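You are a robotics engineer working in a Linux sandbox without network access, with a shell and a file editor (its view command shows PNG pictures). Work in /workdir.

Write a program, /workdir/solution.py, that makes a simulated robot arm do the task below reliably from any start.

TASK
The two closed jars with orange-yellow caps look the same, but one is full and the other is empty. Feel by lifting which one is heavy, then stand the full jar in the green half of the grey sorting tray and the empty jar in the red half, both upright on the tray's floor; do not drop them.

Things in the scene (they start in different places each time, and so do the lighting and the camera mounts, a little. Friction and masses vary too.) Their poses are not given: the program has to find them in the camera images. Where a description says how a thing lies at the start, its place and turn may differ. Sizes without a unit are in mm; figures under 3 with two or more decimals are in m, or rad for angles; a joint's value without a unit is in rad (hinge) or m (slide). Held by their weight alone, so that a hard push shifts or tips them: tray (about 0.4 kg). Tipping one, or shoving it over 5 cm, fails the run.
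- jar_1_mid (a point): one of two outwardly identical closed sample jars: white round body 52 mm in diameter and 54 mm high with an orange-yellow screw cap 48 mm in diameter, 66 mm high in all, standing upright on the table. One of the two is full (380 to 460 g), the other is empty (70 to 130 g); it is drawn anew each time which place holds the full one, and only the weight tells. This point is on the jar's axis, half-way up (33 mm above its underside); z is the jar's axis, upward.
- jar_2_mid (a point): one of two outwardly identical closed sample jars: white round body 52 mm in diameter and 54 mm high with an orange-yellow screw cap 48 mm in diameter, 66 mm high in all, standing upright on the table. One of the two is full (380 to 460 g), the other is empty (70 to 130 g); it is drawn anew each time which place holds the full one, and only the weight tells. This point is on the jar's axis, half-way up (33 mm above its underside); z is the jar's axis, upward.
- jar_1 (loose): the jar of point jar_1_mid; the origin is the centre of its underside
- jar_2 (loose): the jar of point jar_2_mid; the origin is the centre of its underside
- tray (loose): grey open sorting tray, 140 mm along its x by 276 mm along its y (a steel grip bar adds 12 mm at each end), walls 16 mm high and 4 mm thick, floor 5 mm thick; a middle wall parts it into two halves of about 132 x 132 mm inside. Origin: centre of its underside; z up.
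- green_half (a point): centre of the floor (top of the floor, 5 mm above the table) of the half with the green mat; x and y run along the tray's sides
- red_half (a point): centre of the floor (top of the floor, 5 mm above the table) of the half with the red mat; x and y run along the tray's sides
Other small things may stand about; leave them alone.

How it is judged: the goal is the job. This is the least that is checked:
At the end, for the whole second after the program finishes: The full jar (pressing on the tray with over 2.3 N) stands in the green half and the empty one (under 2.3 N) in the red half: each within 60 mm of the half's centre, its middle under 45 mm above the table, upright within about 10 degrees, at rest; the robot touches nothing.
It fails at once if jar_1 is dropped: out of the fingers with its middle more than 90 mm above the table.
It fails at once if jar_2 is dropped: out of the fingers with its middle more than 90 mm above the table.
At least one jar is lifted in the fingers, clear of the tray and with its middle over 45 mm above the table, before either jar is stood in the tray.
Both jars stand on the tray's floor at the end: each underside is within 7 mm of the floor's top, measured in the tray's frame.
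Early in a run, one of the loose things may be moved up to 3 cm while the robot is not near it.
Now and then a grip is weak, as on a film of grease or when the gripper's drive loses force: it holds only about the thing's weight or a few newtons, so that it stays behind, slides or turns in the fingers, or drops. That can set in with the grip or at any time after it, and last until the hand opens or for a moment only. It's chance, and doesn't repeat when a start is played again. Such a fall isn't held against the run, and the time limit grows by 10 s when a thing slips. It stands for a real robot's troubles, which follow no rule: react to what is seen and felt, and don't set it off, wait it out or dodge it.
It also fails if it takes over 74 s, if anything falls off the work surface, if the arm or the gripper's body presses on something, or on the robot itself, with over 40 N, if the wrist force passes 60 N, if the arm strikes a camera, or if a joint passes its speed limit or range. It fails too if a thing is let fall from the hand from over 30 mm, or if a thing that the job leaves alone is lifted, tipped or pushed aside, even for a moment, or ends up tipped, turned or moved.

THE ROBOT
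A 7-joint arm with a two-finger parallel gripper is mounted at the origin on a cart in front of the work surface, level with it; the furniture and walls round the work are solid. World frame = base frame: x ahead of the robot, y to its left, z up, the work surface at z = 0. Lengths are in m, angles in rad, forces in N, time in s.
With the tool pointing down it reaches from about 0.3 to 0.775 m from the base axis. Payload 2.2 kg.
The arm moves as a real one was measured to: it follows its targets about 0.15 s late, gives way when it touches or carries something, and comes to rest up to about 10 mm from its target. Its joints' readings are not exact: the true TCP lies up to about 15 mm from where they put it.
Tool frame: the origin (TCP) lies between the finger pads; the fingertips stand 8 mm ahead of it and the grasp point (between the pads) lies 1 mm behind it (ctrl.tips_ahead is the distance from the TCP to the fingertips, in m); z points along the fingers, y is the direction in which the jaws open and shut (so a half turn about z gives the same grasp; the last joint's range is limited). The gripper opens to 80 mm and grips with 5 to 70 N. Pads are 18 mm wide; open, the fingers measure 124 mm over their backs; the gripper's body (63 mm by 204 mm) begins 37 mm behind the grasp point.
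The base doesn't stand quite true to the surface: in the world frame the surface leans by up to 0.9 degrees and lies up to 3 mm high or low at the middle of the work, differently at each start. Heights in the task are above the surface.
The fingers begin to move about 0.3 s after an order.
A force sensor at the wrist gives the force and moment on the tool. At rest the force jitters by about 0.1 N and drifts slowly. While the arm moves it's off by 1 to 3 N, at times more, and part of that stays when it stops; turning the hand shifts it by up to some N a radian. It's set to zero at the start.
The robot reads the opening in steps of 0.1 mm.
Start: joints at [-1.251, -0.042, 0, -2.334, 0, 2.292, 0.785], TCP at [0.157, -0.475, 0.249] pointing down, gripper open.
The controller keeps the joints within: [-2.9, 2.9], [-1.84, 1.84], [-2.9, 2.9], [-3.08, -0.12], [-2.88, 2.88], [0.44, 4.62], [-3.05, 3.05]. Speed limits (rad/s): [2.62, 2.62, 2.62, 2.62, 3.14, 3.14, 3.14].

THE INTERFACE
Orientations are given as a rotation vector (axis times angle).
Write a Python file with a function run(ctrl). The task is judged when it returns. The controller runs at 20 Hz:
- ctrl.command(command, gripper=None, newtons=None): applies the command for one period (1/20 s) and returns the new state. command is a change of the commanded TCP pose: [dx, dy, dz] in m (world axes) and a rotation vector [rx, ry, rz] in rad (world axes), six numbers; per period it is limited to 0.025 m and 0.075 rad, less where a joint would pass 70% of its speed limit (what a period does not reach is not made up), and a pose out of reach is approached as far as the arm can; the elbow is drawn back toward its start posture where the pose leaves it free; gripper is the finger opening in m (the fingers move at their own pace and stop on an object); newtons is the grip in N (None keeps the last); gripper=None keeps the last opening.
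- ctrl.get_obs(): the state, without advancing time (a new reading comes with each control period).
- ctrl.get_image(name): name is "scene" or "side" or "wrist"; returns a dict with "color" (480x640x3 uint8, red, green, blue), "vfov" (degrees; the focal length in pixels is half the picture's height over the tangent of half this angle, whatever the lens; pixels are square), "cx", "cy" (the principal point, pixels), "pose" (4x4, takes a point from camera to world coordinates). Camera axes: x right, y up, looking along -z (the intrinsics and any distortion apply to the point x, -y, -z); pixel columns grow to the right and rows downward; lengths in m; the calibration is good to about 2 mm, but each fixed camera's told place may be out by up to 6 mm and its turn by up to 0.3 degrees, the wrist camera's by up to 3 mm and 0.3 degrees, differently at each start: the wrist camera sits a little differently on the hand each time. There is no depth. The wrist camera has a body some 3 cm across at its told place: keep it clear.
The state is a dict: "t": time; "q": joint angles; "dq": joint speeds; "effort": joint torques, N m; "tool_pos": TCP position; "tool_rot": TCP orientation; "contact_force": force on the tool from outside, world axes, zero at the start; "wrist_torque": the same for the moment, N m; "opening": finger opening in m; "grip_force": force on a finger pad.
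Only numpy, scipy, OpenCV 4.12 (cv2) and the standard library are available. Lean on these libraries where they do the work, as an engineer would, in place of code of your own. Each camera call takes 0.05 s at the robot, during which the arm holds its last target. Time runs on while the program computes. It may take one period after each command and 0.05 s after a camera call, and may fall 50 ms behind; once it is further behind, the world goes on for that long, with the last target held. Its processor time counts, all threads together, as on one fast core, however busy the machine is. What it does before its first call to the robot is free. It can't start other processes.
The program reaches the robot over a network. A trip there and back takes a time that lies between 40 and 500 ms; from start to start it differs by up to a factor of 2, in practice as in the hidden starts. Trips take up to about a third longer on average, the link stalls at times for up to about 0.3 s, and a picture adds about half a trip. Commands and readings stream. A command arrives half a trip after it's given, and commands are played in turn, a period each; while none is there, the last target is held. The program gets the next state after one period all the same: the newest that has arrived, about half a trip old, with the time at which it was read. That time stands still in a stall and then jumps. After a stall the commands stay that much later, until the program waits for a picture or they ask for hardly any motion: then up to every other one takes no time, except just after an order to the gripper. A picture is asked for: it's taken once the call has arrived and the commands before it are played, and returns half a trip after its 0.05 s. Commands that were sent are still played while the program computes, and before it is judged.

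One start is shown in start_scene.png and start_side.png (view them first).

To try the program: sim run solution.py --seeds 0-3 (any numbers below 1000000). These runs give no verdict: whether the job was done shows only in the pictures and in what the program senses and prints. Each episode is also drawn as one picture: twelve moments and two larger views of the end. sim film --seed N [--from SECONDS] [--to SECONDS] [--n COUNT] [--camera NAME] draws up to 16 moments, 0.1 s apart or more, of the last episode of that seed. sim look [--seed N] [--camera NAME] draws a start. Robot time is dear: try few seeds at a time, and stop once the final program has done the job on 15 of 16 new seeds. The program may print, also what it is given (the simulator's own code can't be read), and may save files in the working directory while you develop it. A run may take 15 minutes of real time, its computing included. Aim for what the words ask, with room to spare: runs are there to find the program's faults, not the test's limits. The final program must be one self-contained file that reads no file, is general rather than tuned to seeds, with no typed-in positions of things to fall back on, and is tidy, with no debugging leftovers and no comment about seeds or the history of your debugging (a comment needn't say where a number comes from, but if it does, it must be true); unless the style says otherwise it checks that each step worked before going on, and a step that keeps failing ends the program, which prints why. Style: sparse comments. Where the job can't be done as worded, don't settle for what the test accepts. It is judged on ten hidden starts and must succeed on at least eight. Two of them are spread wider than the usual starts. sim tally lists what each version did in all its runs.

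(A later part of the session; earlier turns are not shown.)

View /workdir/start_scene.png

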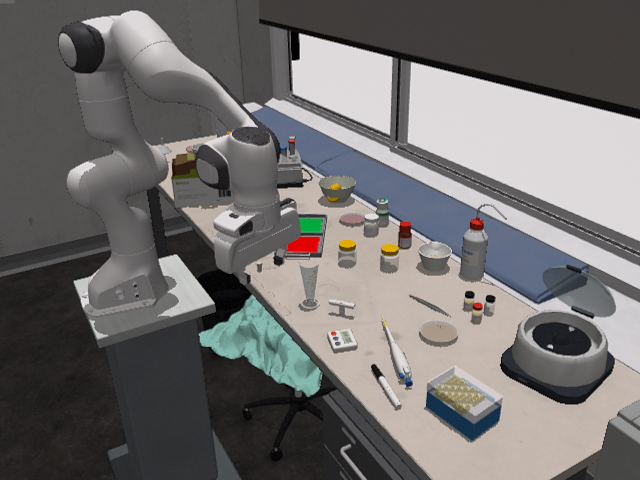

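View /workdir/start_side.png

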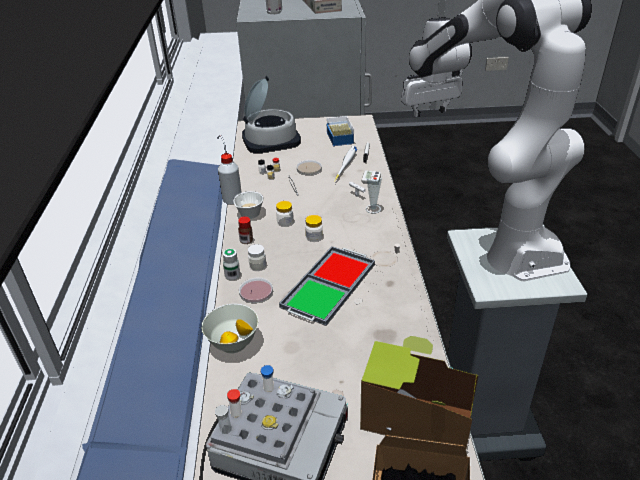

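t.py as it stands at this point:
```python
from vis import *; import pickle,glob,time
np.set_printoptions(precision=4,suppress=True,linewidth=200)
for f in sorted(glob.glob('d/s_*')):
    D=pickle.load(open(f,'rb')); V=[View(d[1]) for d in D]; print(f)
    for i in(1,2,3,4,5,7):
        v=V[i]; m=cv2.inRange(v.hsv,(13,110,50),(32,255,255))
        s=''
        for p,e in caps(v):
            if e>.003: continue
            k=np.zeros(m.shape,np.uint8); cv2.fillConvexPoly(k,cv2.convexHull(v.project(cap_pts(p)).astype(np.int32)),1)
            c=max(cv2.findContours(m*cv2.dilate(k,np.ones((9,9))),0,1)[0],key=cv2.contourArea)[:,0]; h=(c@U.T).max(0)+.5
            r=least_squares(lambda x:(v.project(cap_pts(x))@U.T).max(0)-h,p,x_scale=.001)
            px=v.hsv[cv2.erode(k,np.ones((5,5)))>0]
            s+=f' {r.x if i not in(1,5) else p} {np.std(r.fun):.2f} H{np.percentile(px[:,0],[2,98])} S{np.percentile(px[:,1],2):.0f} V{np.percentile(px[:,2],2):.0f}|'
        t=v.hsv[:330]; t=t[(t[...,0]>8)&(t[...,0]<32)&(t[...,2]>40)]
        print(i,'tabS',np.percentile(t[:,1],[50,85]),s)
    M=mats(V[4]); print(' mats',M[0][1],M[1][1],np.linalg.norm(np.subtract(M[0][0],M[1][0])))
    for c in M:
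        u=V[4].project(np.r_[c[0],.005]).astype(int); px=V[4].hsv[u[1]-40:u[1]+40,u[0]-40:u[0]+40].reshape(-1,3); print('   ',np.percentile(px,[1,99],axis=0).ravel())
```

```bash
cd /workdir; cat > solution.py <<'E'
"""Weigh two jars by lifting; stand the full one on the green mat, the empty one on the red."""
from dataclasses import dataclass, field

import cv2
import numpy as np
from scipy import ndimage
from scipy.optimize import least_squares
from scipy.spatial.transform import Rotation

RATE = 20
UP = np.array([0.0, 0.0, 1.0])

JAR_HEIGHT, JAR_RADIUS = 0.066, 0.026
CAP_HEIGHT, CAP_RADIUS = 0.012, 0.024
FLOOR, MAT_SIDE, MAT_OFFSET = 0.005, 0.112, 0.068
TRAY_HALF_SIZE = np.array([0.150, 0.070])
HALVES = {"green": 1, "red": -1}
COLOURS = {
    "cap": [((15, 90, 35), (32, 255, 255))],
    "green": [((52, 70, 30), (82, 255, 255))],
    "red": [((0, 115, 30), (7, 255, 255)), ((172, 115, 30), (180, 255, 255))],
}

OPEN, GRIP_FORCE = 0.08, 45.0
GRIP_DEPTH = 0.021                  # TCP below the top of the cap
LOW_CARRY, HIGH_CARRY = 0.036, 0.15  # underside of the jar above the table
SURVEY_Z, TRAVEL_Z = 0.35, 0.20
MID_WEIGHT, SURE_MARGIN = 2.55, 0.8
TRIES = 4

ANGLES = np.linspace(0, 2 * np.pi, 48, endpoint=False)
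CIRCLE = np.c_[np.cos(ANGLES), np.sin(ANGLES)]


class StepFailed(Exception):
    pass


def planar(angle):
    """Rows are the x and y axes of a frame turned by the angle."""
    c, s = np.cos(angle), np.sin(angle)
    return np.array([[c, s], [-s, c]])


def gap(a, b):
    return np.linalg.norm(a[:2] - b[:2])


def at_height(point, z):
    return np.array([point[0], point[1], z])


def bezier(a, via, b, s):
    s = np.asarray(s)[:, None]
    return (1 - s) ** 2 * a + 2 * s * (1 - s) * via + s ** 2 * b


def disc(radius):
    size = 2 * max(1, round(radius)) + 1
    return cv2.getStructuringElement(cv2.MORPH_ELLIPSE, (size, size))


class View:
    """One picture with its pinhole model."""

    def __init__(self, name, image):
        self.on_wrist = name == "wrist"
        self.rgb = image["color"]
        self.hsv = cv2.cvtColor(self.rgb, cv2.COLOR_RGB2HSV)
        self.focal = self.rgb.shape[0] / 2 / np.tan(np.radians(image["vfov"]) / 2)
        self.centre = np.array([image["cx"], image["cy"]])
        pose = np.asarray(image["pose"])
        self.axes, self.eye = pose[:3, :3] * [1, -1, -1], pose[:3, 3]
        self.scale = self.focal * -self.axes[2, 2] / (self.eye[2] - JAR_HEIGHT)  # pixels per metre

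    def project(self, points):
        local = (points - self.eye) @ self.axes
        return local[..., :2] / local[..., 2:] * self.focal + self.centre

    def on_plane(self, pixels, z):
        flat = (pixels - self.centre) / self.focal
        rays = np.concatenate([flat, np.ones_like(flat[..., :1])], -1) @ self.axes.T
        return self.eye + rays * (z - self.eye[2]) / rays[..., 2:]

    def mask(self, colour):
        return np.bitwise_or.reduce([cv2.inRange(self.hsv, *span) for span in COLOURS[colour]])

    def outlines(self, colour, min_area):
        mask = cv2.morphologyEx(self.mask(colour), cv2.MORPH_OPEN, disc(0.005 * self.scale))
        contours, _ = cv2.findContours(mask, cv2.RETR_EXTERNAL, cv2.CHAIN_APPROX_NONE)
        return [c[:, 0].astype(float) for c in contours if cv2.contourArea(c) > min_area * self.scale ** 2]


def within_reach(point):
    return point[0] > 0 and 0.28 < np.hypot(*point[:2]) < 0.8


def find_caps(view):
    """Top centres of upright caps, best match first. Only the wrist camera resolves their height."""
    rim = np.c_[CIRCLE * CAP_RADIUS, np.zeros(len(CIRCLE))]
    model = np.r_[rim, rim - UP * CAP_HEIGHT]
    found = []
    for outline in view.outlines("cap", 4e-4):
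        top = at_height(view.on_plane((outline.min(0) + outline.max(0)) / 2, JAR_HEIGHT - CAP_HEIGHT / 2), JAR_HEIGHT)
        if not within_reach(top):
            continue
        extent = (outline @ CIRCLE.T).max(0) + 0.5

        def misfit(point):
            return (view.project(model + point) @ CIRCLE.T).max(0) - extent

        if view.on_wrist:
            top = least_squares(misfit, top, x_scale=1e-3, loss="soft_l1", max_nfev=15).x
        error = np.sqrt(np.mean(misfit(top) ** 2)) * np.linalg.norm(top - view.eye) / view.focal
        if error < (0.0012 if view.on_wrist else 0.004) and abs(top[2] - JAR_HEIGHT) < 0.035:
            found.append((error, top))
    return [top for _, top in sorted(found, key=lambda item: item[0])]


@dataclass
class Tray:
    centre: np.ndarray  # on the floor's top
    angle: float        # from the red half toward the green one

    def half(self, colour):
        return self.centre + np.r_[planar(self.angle)[0] * HALVES[colour] * MAT_OFFSET, 0]

    def local(self, points):
        return (points[..., :2] - self.centre[:2]) @ planar(self.angle).T

    def covers(self, points, margin):
        return (np.abs(self.local(points)) < TRAY_HALF_SIZE + margin).all(-1)

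    def holds(self, top, colour):
        return (np.abs(self.local(top) - [HALVES[colour] * MAT_OFFSET, 0]).max() < 0.036
                and abs(top[2] - JAR_HEIGHT - self.centre[2]) < 0.012)


def find_mats(view):
    """For each colour seen, the outline and the middle of the largest patch that could be a mat."""
    mats = {}
    for colour in HALVES:
        largest = 0.2 * MAT_SIDE ** 2
        for outline in view.outlines(colour, 1e-3):
            patch = view.on_plane(outline, FLOOR)[:, :2].astype(np.float32)
            middle, area = np.array(cv2.minAreaRect(patch)[0]), cv2.contourArea(patch)
            if within_reach(middle) and largest < area < 1.4 * MAT_SIDE ** 2:
                mats[colour], largest = (outline, middle), area
    return mats


def find_tray(view, guess=None):
    """Fit the two mats to their outlines, which may be partly hidden."""
    mats = find_mats(view)
    if len(mats) == 2:
        green, red = mats["green"][1], mats["red"][1]
        guess = Tray(at_height((green + red) / 2, FLOOR), np.arctan2(*(green - red)[::-1]))
    if not mats or guess is None:
        return None

    def tray_of(x):
        return Tray(at_height(x, x[3] if view.on_wrist else FLOOR), x[2])

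    def misfit(x):
        tray = tray_of(x)
        return np.concatenate([
            np.abs(tray.local(view.on_plane(outline[::2], tray.centre[2])) - [HALVES[colour] * MAT_OFFSET, 0]).max(1)
            - MAT_SIDE / 2 for colour, (outline, _) in mats.items()])

    start = [*guess.centre[:2], guess.angle] + [FLOOR] * view.on_wrist
    fit = least_squares(misfit, start, loss="cauchy", f_scale=0.002, max_nfev=30)
    if np.mean(np.abs(fit.fun) < 0.004) < 0.5 or np.percentile(fit.fun, 97) > 0.008:
        return None
    return tray_of(fit.x)


def bare_pixels(view):
    """Pixels that show the bare table or a mat: wide, smooth and of the right colour."""
    log = np.log(cv2.GaussianBlur(view.rgb, (0, 0), 0.8).astype(np.float32) + 12)
    edges = cv2.Canny(np.clip((log - 2.4) * 78, 0, 255).astype(np.uint8), 14, 30, L2gradient=True)
    smooth = 255 - cv2.dilate(edges, disc(0.006 * view.scale))
    count, labels, stats, _ = cv2.connectedComponentsWithStats(smooth, connectivity=4)
    wide = stats[:, cv2.CC_STAT_AREA] > (0.055 * view.scale) ** 2
    wide[0] = False
    hue, saturation, value = cv2.split(cv2.blur(view.hsv, (3, 3)))
    beige = (hue > 3) & (hue < 45) & (saturation > 10) & (saturation < 80)
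    beige &= value > 0.6 * np.percentile(value[beige][::7], 80) if beige.any() else False
    fitting = beige | (view.mask("green") > 0) | (view.mask("red") > 0)
    share = np.bincount(labels[fitting], minlength=count) / np.maximum(stats[:, cv2.CC_STAT_AREA], 1)
    return (wide & (share > 0.6))[labels]


class Clutter:
    """Space carving at three heights: a cell is free if cameras see the bare table through it."""

    CELL = 0.005
    ORIGIN = np.array([0.15, -0.8])
    LEVELS = (0.032, 0.08, 0.115)

    def __init__(self):
        self.cells = np.moveaxis(np.indices((160, 320)), 0, -1) * self.CELL + self.ORIGIN
        self.free = np.zeros((len(self.LEVELS), *self.cells.shape[:2]))
        self.seen = np.zeros_like(self.free)

    def add(self, view):
        state = 1 + bare_pixels(view).astype(np.uint8)
        for i, z in enumerate(self.LEVELS):
            points = np.dstack([self.cells, np.full(self.cells.shape[:2], z)])
            hit = cv2.remap(state, view.project(points).astype(np.float32), None, cv2.INTER_NEAREST)
            hit[(points - view.eye) @ view.axes[:, 2] < 0.05] = 0
            self.seen[i] += hit > 0
            self.free[i] += hit == 2

    def clearances(self, tray, own, other):
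        """Per level, the signed distance to anything but the jar being handled."""
        taken = self.free <= 0.17 * self.seen
        taken[:, np.linalg.norm(self.cells - own[:2], axis=-1) < 0.055] = False
        taken[:2, tray.covers(self.cells, 0.02)] = False
        taken = ndimage.binary_opening(taken, np.ones((1, 2, 2)))
        taken[1] &= ndimage.binary_dilation(taken[0], iterations=6)
        taken[2] &= ndimage.binary_dilation(taken[1], iterations=8)
        taken[0] |= np.linalg.norm(self.cells - other[:2], axis=-1) < JAR_RADIUS + 0.008
        return [self.CELL * (cv2.distanceTransform((~level).astype(np.uint8), cv2.DIST_L2, 5)
                             - cv2.distanceTransform(level.astype(np.uint8), cv2.DIST_L2, 5)) for level in taken]

    def margins(self, clearances, parts, places, yaws):
        """Room left around each part (level, x, y, radius; tool frame) at the given places and yaws."""
        result = []
        for level, x, y, radius in parts:
            offset = np.stack([x * np.cos(yaws) + y * np.sin(yaws), x * np.sin(yaws) - y * np.cos(yaws)], -1)
            index = (places + offset - self.ORIGIN) / self.CELL
            result.append(ndimage.map_coordinates(clearances[level], np.moveaxis(index, -1, 0), order=1) - radius)
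        return np.array(result)


PALM = np.linspace(-0.075, 0.075, 5)
PARTS_GRIPPING = ([(0, 0, y, 0.014) for y in (-0.05, 0.05)] + [(2, 0.066, 0.024, 0.02)]
                  + [(level, 0, y, 0.034) for level in (1, 2) for y in PALM])
PARTS_CARRYING = ([(0, 0, 0, JAR_RADIUS)] + [(1, 0, y, 0.014) for y in (-0.036, 0.036)]
                  + [(2, 0.066, 0.024, 0.02)] + [(2, 0, y, 0.034) for y in PALM])


def crowding(margins):
    return np.exp(-np.clip(margins, -0.03, None) / 0.01).sum(0)


def pointing_down(yaw):
    return Rotation.from_euler("xz", [np.pi, yaw])


class Arm:
    """Smooth moves of the downward-pointing tool, with its steady error trimmed out on request."""

    def __init__(self, ctrl):
        self.ctrl = ctrl
        self.obs = ctrl.get_obs()
        self.pos = np.array(self.obs["tool_pos"])
        self.yaw = Rotation.from_rotvec(self.obs["tool_rot"]).as_euler("xyz")[2]

    def step(self, shift=(0, 0, 0), turn=(0, 0, 0), **gripper):
        self.obs = self.ctrl.command(np.r_[shift, turn], **gripper)

    def look(self, name):
        return View(name, self.ctrl.get_image(name))

    def force(self, seconds):
        samples = []
        for _ in range(round(seconds * RATE)):
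            self.step()
            samples.append(self.obs["contact_force"])
        return np.median(samples, axis=0)

    def wait_until(self, done, at_least, at_most):
        start = self.obs["t"]
        for _ in range(round((at_most + 1) * RATE)):
            self.step()
            elapsed = self.obs["t"] - start
            if elapsed >= at_least and done():
                return True
            if elapsed > at_most:
                break
        return False

    def rest(self):
        self.wait_until(lambda: np.abs(self.obs["dq"]).max() < 0.02, 0.3, 1.2)

    def move(self, goal, yaw=None, speed=0.35, via=None, watch=None, max_force=15.0):
        yaw = self.yaw if yaw is None else yaw
        via = (self.pos + goal) / 2 if via is None else via
        length = np.linalg.norm(via - self.pos) + np.linalg.norm(goal - via)
        seconds = max(1.5 * length / speed, 1.5 * abs(yaw - self.yaw) / 1.2, np.sqrt(6 * length / 1.2), 0.2)
        s = np.linspace(0, 1, int(np.ceil(seconds * RATE)) + 1)[1:]
        s = s * s * (3 - 2 * s)
        start_force = np.array(self.obs["contact_force"])
        bumps = 0
        for point, angle in zip(bezier(self.pos, via, goal, s), self.yaw + s * (yaw - self.yaw)):
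            self.step(point - self.pos, UP * (angle - self.yaw))
            self.pos, self.yaw = point, angle
            bumps = bumps + 1 if np.linalg.norm(self.obs["contact_force"] - start_force) > max_force else 0
            if bumps > 1:
                raise StepFailed("the hand ran into something")
            if watch:
                watch()

    def settle(self, tolerance=0.0015):
        self.rest()
        for _ in range(3):
            shift = self.pos - self.obs["tool_pos"]
            turn = (pointing_down(self.yaw) * Rotation.from_rotvec(self.obs["tool_rot"]).inv()).as_rotvec()
            if np.linalg.norm(shift) < tolerance and np.linalg.norm(turn) < 0.025:
                return
            if np.linalg.norm(shift) > 0.04:
                raise StepFailed("the arm does not reach its target")
            for _ in range(3):
                self.step(0.3 * shift, 0.3 * turn)
            self.rest()

    def touch_down(self, load, lowest):
        """Lower until the surface has taken the load; returns whether it has."""
        free_force = self.force(0.2)[2]
        pushes = 0
        while pushes < 2 and self.obs["tool_pos"][2] > lowest and self.pos[2] > lowest - 0.02:
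            shift = -UP * 0.025 / RATE
            self.step(shift)
            self.pos = self.pos + shift
            pushes = pushes + 1 if self.obs["contact_force"][2] - free_force > load + 3.0 else 0
        return pushes == 2

    def close_hand(self):
        self.step(gripper=0.0, newtons=GRIP_FORCE)
        self.wait_until(lambda: self.obs["grip_force"] > 0.7 * GRIP_FORCE, 0.5, 1.8)

    def open_hand(self):
        self.step(gripper=OPEN)
        if not self.wait_until(lambda: self.obs["opening"] > OPEN - 0.004, 0.0, 2.5):
            raise StepFailed("the hand does not open")


@dataclass(eq=False)
class Jar:
    top: np.ndarray
    weights: list = field(default_factory=list)
    half: str = None
    failures: int = 0


class Sorter:
    def __init__(self, ctrl):
        self.arm = Arm(ctrl)
        self.clutter = Clutter()
        self.jars = []
        self.tray = None
        self.side_tray = None
        self.grip_width = None

    def other(self, jar):
        return self.jars[1 - self.jars.index(jar)]

    def overview(self, point):
        place = point[:2] * min(1, 0.66 / np.hypot(*point[:2]))
        self.arm.move(at_height(place, SURVEY_Z), 0.0)
        self.arm.rest()
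        view = self.arm.look("wrist")
        self.clutter.add(view)
        return view

    def survey(self):
        """Rough places from the fixed cameras, confirmed from above with the wrist camera."""
        side, scene = self.arm.look("side"), self.arm.look("scene")
        mats = find_mats(side) or find_mats(scene)
        if not mats:
            raise StepFailed("no tray in sight")
        tray_place = np.mean([middle for _, middle in mats.values()], axis=0)
        leads = find_caps(side)
        leads += [top for top in find_caps(scene) if all(gap(top, lead) > 0.04 for lead in leads)]
        leads[:2] = sorted(leads[:2], key=lambda top: -gap(top, tray_place))
        for lead in leads[:4]:
            for top in find_caps(self.overview(lead)):
                if gap(top, lead) < 0.07 and all(gap(top, jar.top) > 0.045 for jar in self.jars):
                    self.jars.append(Jar(top))
                    break
            if len(self.jars) == 2:
                break
        else:
            raise StepFailed("did not find two jars")

        for _ in range(TRIES):
            view = self.overview(tray_place)
            self.tray = find_tray(view)
            if self.tray:
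                break
            tray_place = np.mean([middle for _, middle in find_mats(view).values()] or [tray_place], axis=0)
        else:
            raise StepFailed("could not locate the tray")
        self.side_tray = find_tray(self.arm.look("side"), self.tray)
        for view in (side, self.arm.look("scene")):
            self.align(view)
            self.clutter.add(view)

    def align(self, view):
        """Shift a fixed camera's picture to agree with what the wrist camera saw."""
        pairs = [(top, jar.top) for top in find_caps(view) for jar in self.jars if gap(top, jar.top) < 0.06]
        tray = find_tray(view, self.tray)
        if tray:
            pairs.append((tray.centre, self.tray.centre))
        if pairs:
            view.centre = view.centre + np.median([view.project(a) - view.project(b) for a, b in pairs], axis=0)

    def follow_tray(self):
        """Carry over any shift of the tray that the side camera shows."""
        now = self.side_tray and find_tray(self.arm.look("side"), self.side_tray)
        if now and gap(now.centre, self.side_tray.centre) < 0.06:
            self.tray = Tray(self.tray.centre + now.centre - self.side_tray.centre,
                             self.tray.angle + now.angle - self.side_tray.angle)
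            self.side_tray = now

    def best_yaw(self, clearances, place):
        yaws = np.arctan2(place[1], place[0]) + np.linspace(-1.7, 1.7, 35)
        margins = self.clutter.margins(clearances, PARTS_GRIPPING, place[:2], yaws)
        return yaws[np.argmin(crowding(margins) + 0.05 * np.abs(yaws - self.arm.yaw))]

    def spot(self, jar, radius):
        """Update the jar's place from a wrist picture."""
        view = self.arm.look("wrist")
        tops = [top for top in find_caps(view) if gap(top, jar.top) < radius and gap(top, self.other(jar).top) > 0.04]
        if tops:
            jar.top = min(tops, key=lambda top: gap(top, jar.top))
        return view, bool(tops)

    def search(self, jar):
        """Find a jar that is not where it was expected."""
        self.overview(jar.top)
        if self.spot(jar, 0.3)[1]:
            return
        tops = [top for name in ("side", "scene") for top in find_caps(self.arm.look(name))
                if gap(top, self.other(jar).top) > 0.05]
        if tops:
            jar.top = min(tops, key=lambda top: gap(top, jar.top))
        raise StepFailed("no upright jar where it was last seen")

    def rise(self):
        if self.arm.pos[2] < TRAVEL_Z - 0.005:
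            self.arm.move(at_height(self.arm.pos, TRAVEL_Z))

    def grip(self, jar):
        """Close the fingers on the jar; returns the wrist force with no load."""
        arm = self.arm
        self.rise()
        for _ in range(3):
            expected = jar.top
            yaw = self.best_yaw(self.clutter.clearances(self.tray, expected, self.other(jar).top), expected)
            arm.move(at_height(expected, TRAVEL_Z), yaw)
            arm.rest()
            view, seen = self.spot(jar, 0.07)
            self.clutter.add(view)
            if not seen:
                self.search(jar)
            elif gap(jar.top, expected) < 0.015:
                break
        else:
            raise StepFailed("the jar's place keeps changing")
        arm.move(jar.top + UP * 0.035, speed=0.2)
        arm.settle(0.003)
        if not self.spot(jar, 0.015)[1]:
            raise StepFailed("the jar is not under the hand")
        arm.move(jar.top - UP * GRIP_DEPTH, via=at_height(jar.top, arm.pos[2] - 0.01), speed=0.08, max_force=8.0)
        arm.settle(0.002)
        unloaded = arm.force(0.4)[2]
        arm.close_hand()
        arm.force(0.15)
        self.grip_width = arm.obs["opening"]
        if abs(self.grip_width - 2 * JAR_RADIUS) > 0.006:
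            raise StepFailed(f"the fingers closed to {self.grip_width * 1000:.0f} mm")
        return unloaded

    def check_grip(self):
        if abs(self.arm.obs["opening"] - self.grip_width) > 0.002:
            raise StepFailed("the jar slipped")

    def lift_and_weigh(self, jar, unloaded):
        arm = self.arm
        arm.move(arm.pos + UP * LOW_CARRY, speed=0.07, watch=self.check_grip)
        arm.settle(0.004)
        weight = unloaded - arm.force(0.6)[2]
        self.check_grip()
        arm.look("wrist")
        jar.weights.append(weight)
        print(f"t={arm.obs['t']:.1f}: jar {self.jars.index(jar) + 1} weighs {weight:.2f} N")

    def half_for(self, jar):
        """The half the jar belongs in, or None while the weights leave it open."""
        mine, theirs = jar.weights, self.other(jar).weights
        if mine and theirs:
            excess = np.mean(mine) - np.mean(theirs)
        else:
            excess = np.mean(mine) - MID_WEIGHT if mine else MID_WEIGHT - np.mean(theirs or [MID_WEIGHT])
        if abs(excess) < SURE_MARGIN:
            return None
        return "green" if excess > 0 else "red"

    def low_route(self, clearances, goal, yaw):
        """Control point of the best curve between the things on the table, or None if all are too tight."""
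        start, s = self.arm.pos, np.linspace(0, 1, 50)
        along = goal - start
        across = np.cross(UP, along) / max(gap(start, goal), 1e-6)
        vias = [start + a * along + b * across for a in np.linspace(0.1, 0.9, 5) for b in np.linspace(-0.3, 0.3, 21)]
        paths = np.array([bezier(start, via, goal, s)[:, :2] for via in vias])
        margins = self.clutter.margins(clearances, PARTS_CARRYING, paths, self.arm.yaw + s * (yaw - self.arm.yaw))
        lengths = np.linalg.norm(np.diff(paths, axis=1), axis=2).sum(1)
        radii = np.linalg.norm(paths, axis=2)
        usable = (margins.min((0, 2)) > 0.012) & (radii.min(1) > 0.33) & (radii.max(1) < 0.76)
        cost = np.where(usable, crowding(margins).mean(1) * 5 + lengths, np.inf)
        return vias[np.argmin(cost)] if usable.any() else None

    def carry(self, jar, half):
        """Bring the jar over its half: low where there is room, so that a slip does little harm."""
        arm = self.arm
        self.follow_tray()
        clearances = self.clutter.clearances(self.tray, jar.top, self.other(jar).top)
        goal = self.tray.half(half) + UP * (LOW_CARRY - FLOOR + JAR_HEIGHT - GRIP_DEPTH)
        yaw = self.best_yaw(clearances, goal)
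        via = self.low_route(clearances, goal, yaw)
        if via is None:
            extra = UP * (HIGH_CARRY - LOW_CARRY)
            arm.move(arm.pos + extra, speed=0.2, watch=self.check_grip)
            arm.move(goal + extra, yaw, speed=0.2, watch=self.check_grip)
            arm.move(goal, speed=0.15, watch=self.check_grip)
        else:
            arm.move(goal, yaw, speed=0.18, via=via, watch=self.check_grip)
        arm.settle(0.005)
        self.check_grip()

    def set_down(self, jar):
        """Stand the jar on whatever is under it, let go and withdraw."""
        arm = self.arm
        held = arm.obs["opening"] > 0.02
        if held and not arm.touch_down(jar.weights[-1] if jar.weights else 0.0, JAR_HEIGHT - GRIP_DEPTH - 0.025):
            raise StepFailed("felt no surface under the jar")
        arm.rest()
        jar.top = at_height(arm.obs["tool_pos"], jar.top[2])
        arm.open_hand()
        self.grip_width = None
        self.rise()
        arm.rest()

    def handle(self, jar):
        unloaded = self.grip(jar)
        jar.half = None
        self.lift_and_weigh(jar, unloaded)
        half = self.half_for(jar)
        if half is None or half == self.other(jar).half:
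            self.set_down(jar)
            return
        self.carry(jar, half)
        self.set_down(jar)
        if not self.spot(jar, 0.05)[1] or not self.tray.holds(jar.top, half):
            raise StepFailed(f"the jar does not stand in the {half} half")
        jar.half = half

    def next_jar(self):
        todo = [jar for jar in self.jars if jar.half is None or jar.half != self.half_for(jar)]
        return min(todo, default=None, key=lambda jar: (
            len(jar.weights) if self.half_for(jar) is None else 0, jar.half is None, gap(jar.top, self.tray.centre)))

    def sort(self):
        self.survey()
        while jar := self.next_jar():
            if len(jar.weights) >= 2 * TRIES:
                raise StepFailed("the jars cannot be told apart by weight")
            try:
                self.handle(jar)
            except StepFailed as failure:
                print(f"t={self.arm.obs['t']:.1f}: jar {self.jars.index(jar) + 1}: {failure}")
                jar.failures += 1
                if self.grip_width is not None:
                    self.set_down(jar)
                if jar.failures == TRIES:
                    raise


def run(ctrl):
    sorter = Sorter(ctrl)
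    try:
        sorter.sort()
    except StepFailed as failure:
        print(f"stopped: {failure}")
    else:
        print("done: " + ", ".join(f"{np.mean(jar.weights):.2f} N jar in the {jar.half} half" for jar in sorter.jars))
E
cat > wrap.py <<'E'

import pickle, time, sys
_run=run
class _P:
    def __init__(s,c): s.c=c; s.L=[]; s.D=[]; s.tips_ahead=c.tips_ahead
    def get_obs(s): return s.c.get_obs()
    def command(s,cmd,**k):
        o=s.c.command(cmd,**k); s.L.append((cmd,k,o,sys._getframe(2).f_code.co_name)); return o
    def get_image(s,n):
        im=s.c.get_image(n); s.D.append((n,im,s.c.get_obs())); return im
_lr=Sorter.low_route; _R=[]
def _low(s,c,g,y):
    v=_lr(s,c,g,y); _R.append((c,s.arm.pos,v,g,s.arm.yaw,y)); print('route','HIGH' if v is None else 'low',np.round([s.arm.yaw,y],2)); return v
Sorter.low_route=_low
_sp=Sorter.spot
def _spot(s,j,r):
    v=_sp(s,j,r); print('  spot',round(s.arm.obs['t'],1),v[1],j.top.round(4), (s.tray.local(j.top)*1e3).round(), 'dz',round((j.top[2]-.066-s.tray.centre[2])*1e3,1)); return v
Sorter.spot=_spot
def run(ctrl):
    p=_P(ctrl)
    try: _run(p)
    finally:
        n='d/r_%d.pkl'%int(abs(p.D[0][1]['pose'][0][3])*1e5); print(n)
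        pickle.dump((p.D,p.L,_R),open(n,'wb'))
E
cat > t.py <<'E'
from solution import *; import pickle,glob,time
np.set_printoptions(precision=4,suppress=True,linewidth=200)
rows=[];ms=[]
for f in sorted(glob.glob('d/s_*')):
    D=pickle.load(open(f,'rb')); V=[View(d[0],d[1]) for d in D]; t=time.time()
    s=Sorter.__new__(Sorter); s.clutter=Clutter()
    s.tray=find_tray(V[4]); print(f,s.tray,find_tray(V[6],s.tray),find_tray(V[5],s.tray)); print(find_caps(V[1]),find_caps(V[0]))
    s.jars=[Jar(min(find_caps(V[i]),key=lambda p:gap(p,D[i][2]['tool_pos']))) for i in(2,3)]
    for i in(1,5): s.align(V[i])
    for i in(1,5,2,3,4,7): s.clutter.add(V[i])
    C=s.clutter.clearances(s.tray,s.jars[1].top,s.jars[0].top); print(time.time()-t)
    rows.append(np.hstack([np.dstack([(c<=0)*255,(c<=0)*255,(s.clutter.free[i]<=.17*s.clutter.seen[i])*200])[::-1,::-1].astype(np.uint8) for i,c in enumerate(C)]))
    ms.append(np.hstack([(V[i].rgb[...,::-1]*(1-.6*~bare_pixels(V[i])[...,None]*[1,1,0])).astype(np.uint8) for i in (1,5,3,4)]))
cv2.imwrite('m.png',cv2.resize(np.vstack(rows),None,fx=2,fy=2,interpolation=0))
cv2.imwrite('m2.png',cv2.resize(np.vstack(ms),None,fx=.7,fy=.7,interpolation=cv2.INTER_AREA))
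E
sed -i 's/\.6\*~bare_pixels(V\[i\])\[...,None\]/.6*(~bare_pixels(V[i]))[...,None]/' t.py; python3 t.py
```

View /workdir/m.png

View /workdir/m2.png

```text
d/s_28447.pkl Tray(centre=array([0.5359, 0.1813, 0.0082]), angle=np.float64(1.3183619034398728)) Tray(centre=array([0.5276, 0.1911, 0.005 ]), angle=np.float64(1.3218469260763657)) Tray(centre=array([0.5224, 0.2072, 0.005 ]), angle=np.float64(1.3131511662044308))
[array([ 0.5875, -0.0931,  0.066 ]), array([ 0.5235, -0.2815,  0.066 ])] [array([ 0.5174, -0.285 ,  0.066 ]), array([ 0.58  , -0.0939,  0.066 ])]
0.20313405990600586
d/s_29940.pkl Tray(centre=array([0.5482, 0.253 , 0.0102]), angle=np.float64(1.4133280168382683)) Tray(centre=array([0.5369, 0.2547, 0.005 ]), angle=np.float64(1.4065483905251663)) Tray(centre=array([0.5323, 0.2603, 0.005 ]), angle=np.float64(1.4102233018493777))
[array([ 0.4803, -0.0616,  0.066 ]), array([ 0.5348, -0.2994,  0.066 ])] [array([ 0.5291, -0.3039,  0.066 ]), array([ 0.4746, -0.0718,  0.066 ])]
0.1763007640838623
d/s_33197.pkl Tray(centre=array([0.4296, 0.1941, 0.0102]), angle=np.float64(1.4961034244363802)) Tray(centre=array([0.4179, 0.2   , 0.005 ]), angle=np.float64(1.49874872304551)) Tray(centre=array([0.4156, 0.2088, 0.005 ]), angle=np.float64(1.4959456541662077))
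[array([ 0.5281, -0.2356,  0.066 ]), array([ 0.6165, -0.3349,  0.066 ])] [array([ 0.5174, -0.2531,  0.066 ]), array([ 0.604 , -0.3566,  0.066 ])]
0.1671299934387207
d/s_35000.pkl Tray(centre=array([0.5875, 0.2264, 0.0116]), angle=np.float64(1.2576434707124753)) Tray(centre=array([0.5878, 0.2452, 0.005 ]), angle=np.float64(1.257679890460119)) Tray(centre=array([0.5878, 0.267 , 0.005 ]), angle=np.float64(1.2595552685497966))
[array([ 0.5306, -0.35  ,  0.066 ]), array([0.4903, 0.002 , 0.066 ])] [array([ 0.5111, -0.3828,  0.066 ])]
0.15564608573913574
d/s_35955.pkl Tray(centre=array([0.5521, 0.1912, 0.0158]), angle=np.float64(1.2174426079513705)) Tray(centre=array([0.5408, 0.2042, 0.005 ]), angle=np.float64(1.212163332596028)) Tray(centre=array([0.5612, 0.2334, 0.005 ]), angle=np.float64(1.1978640543366714))
[array([0.6121, 0.0296, 0.066 ]), array([ 0.4552, -0.3596,  0.066 ])] [array([0.6257, 0.031 , 0.066 ]), array([ 0.4595, -0.372 ,  0.066 ])]
0.165374755859375
d/s_41284.pkl Tray(centre=array([0.4567, 0.2177, 0.0096]), angle=np.float64(2.264892467205899)) Tray(centre=array([0.4462, 0.22  , 0.005 ]), angle=np.float64(2.2690276912643155)) Tray(centre=array([0.4611, 0.2368, 0.005 ]), angle=np.float64(2.2362217670973727))
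[array([ 0.5636, -0.0816,  0.066 ]), array([ 0.4966, -0.4128,  0.066 ])] [array([ 0.5008, -0.4167,  0.066 ]), array([ 0.5702, -0.0812,  0.066 ])]
0.16428184509277344
```

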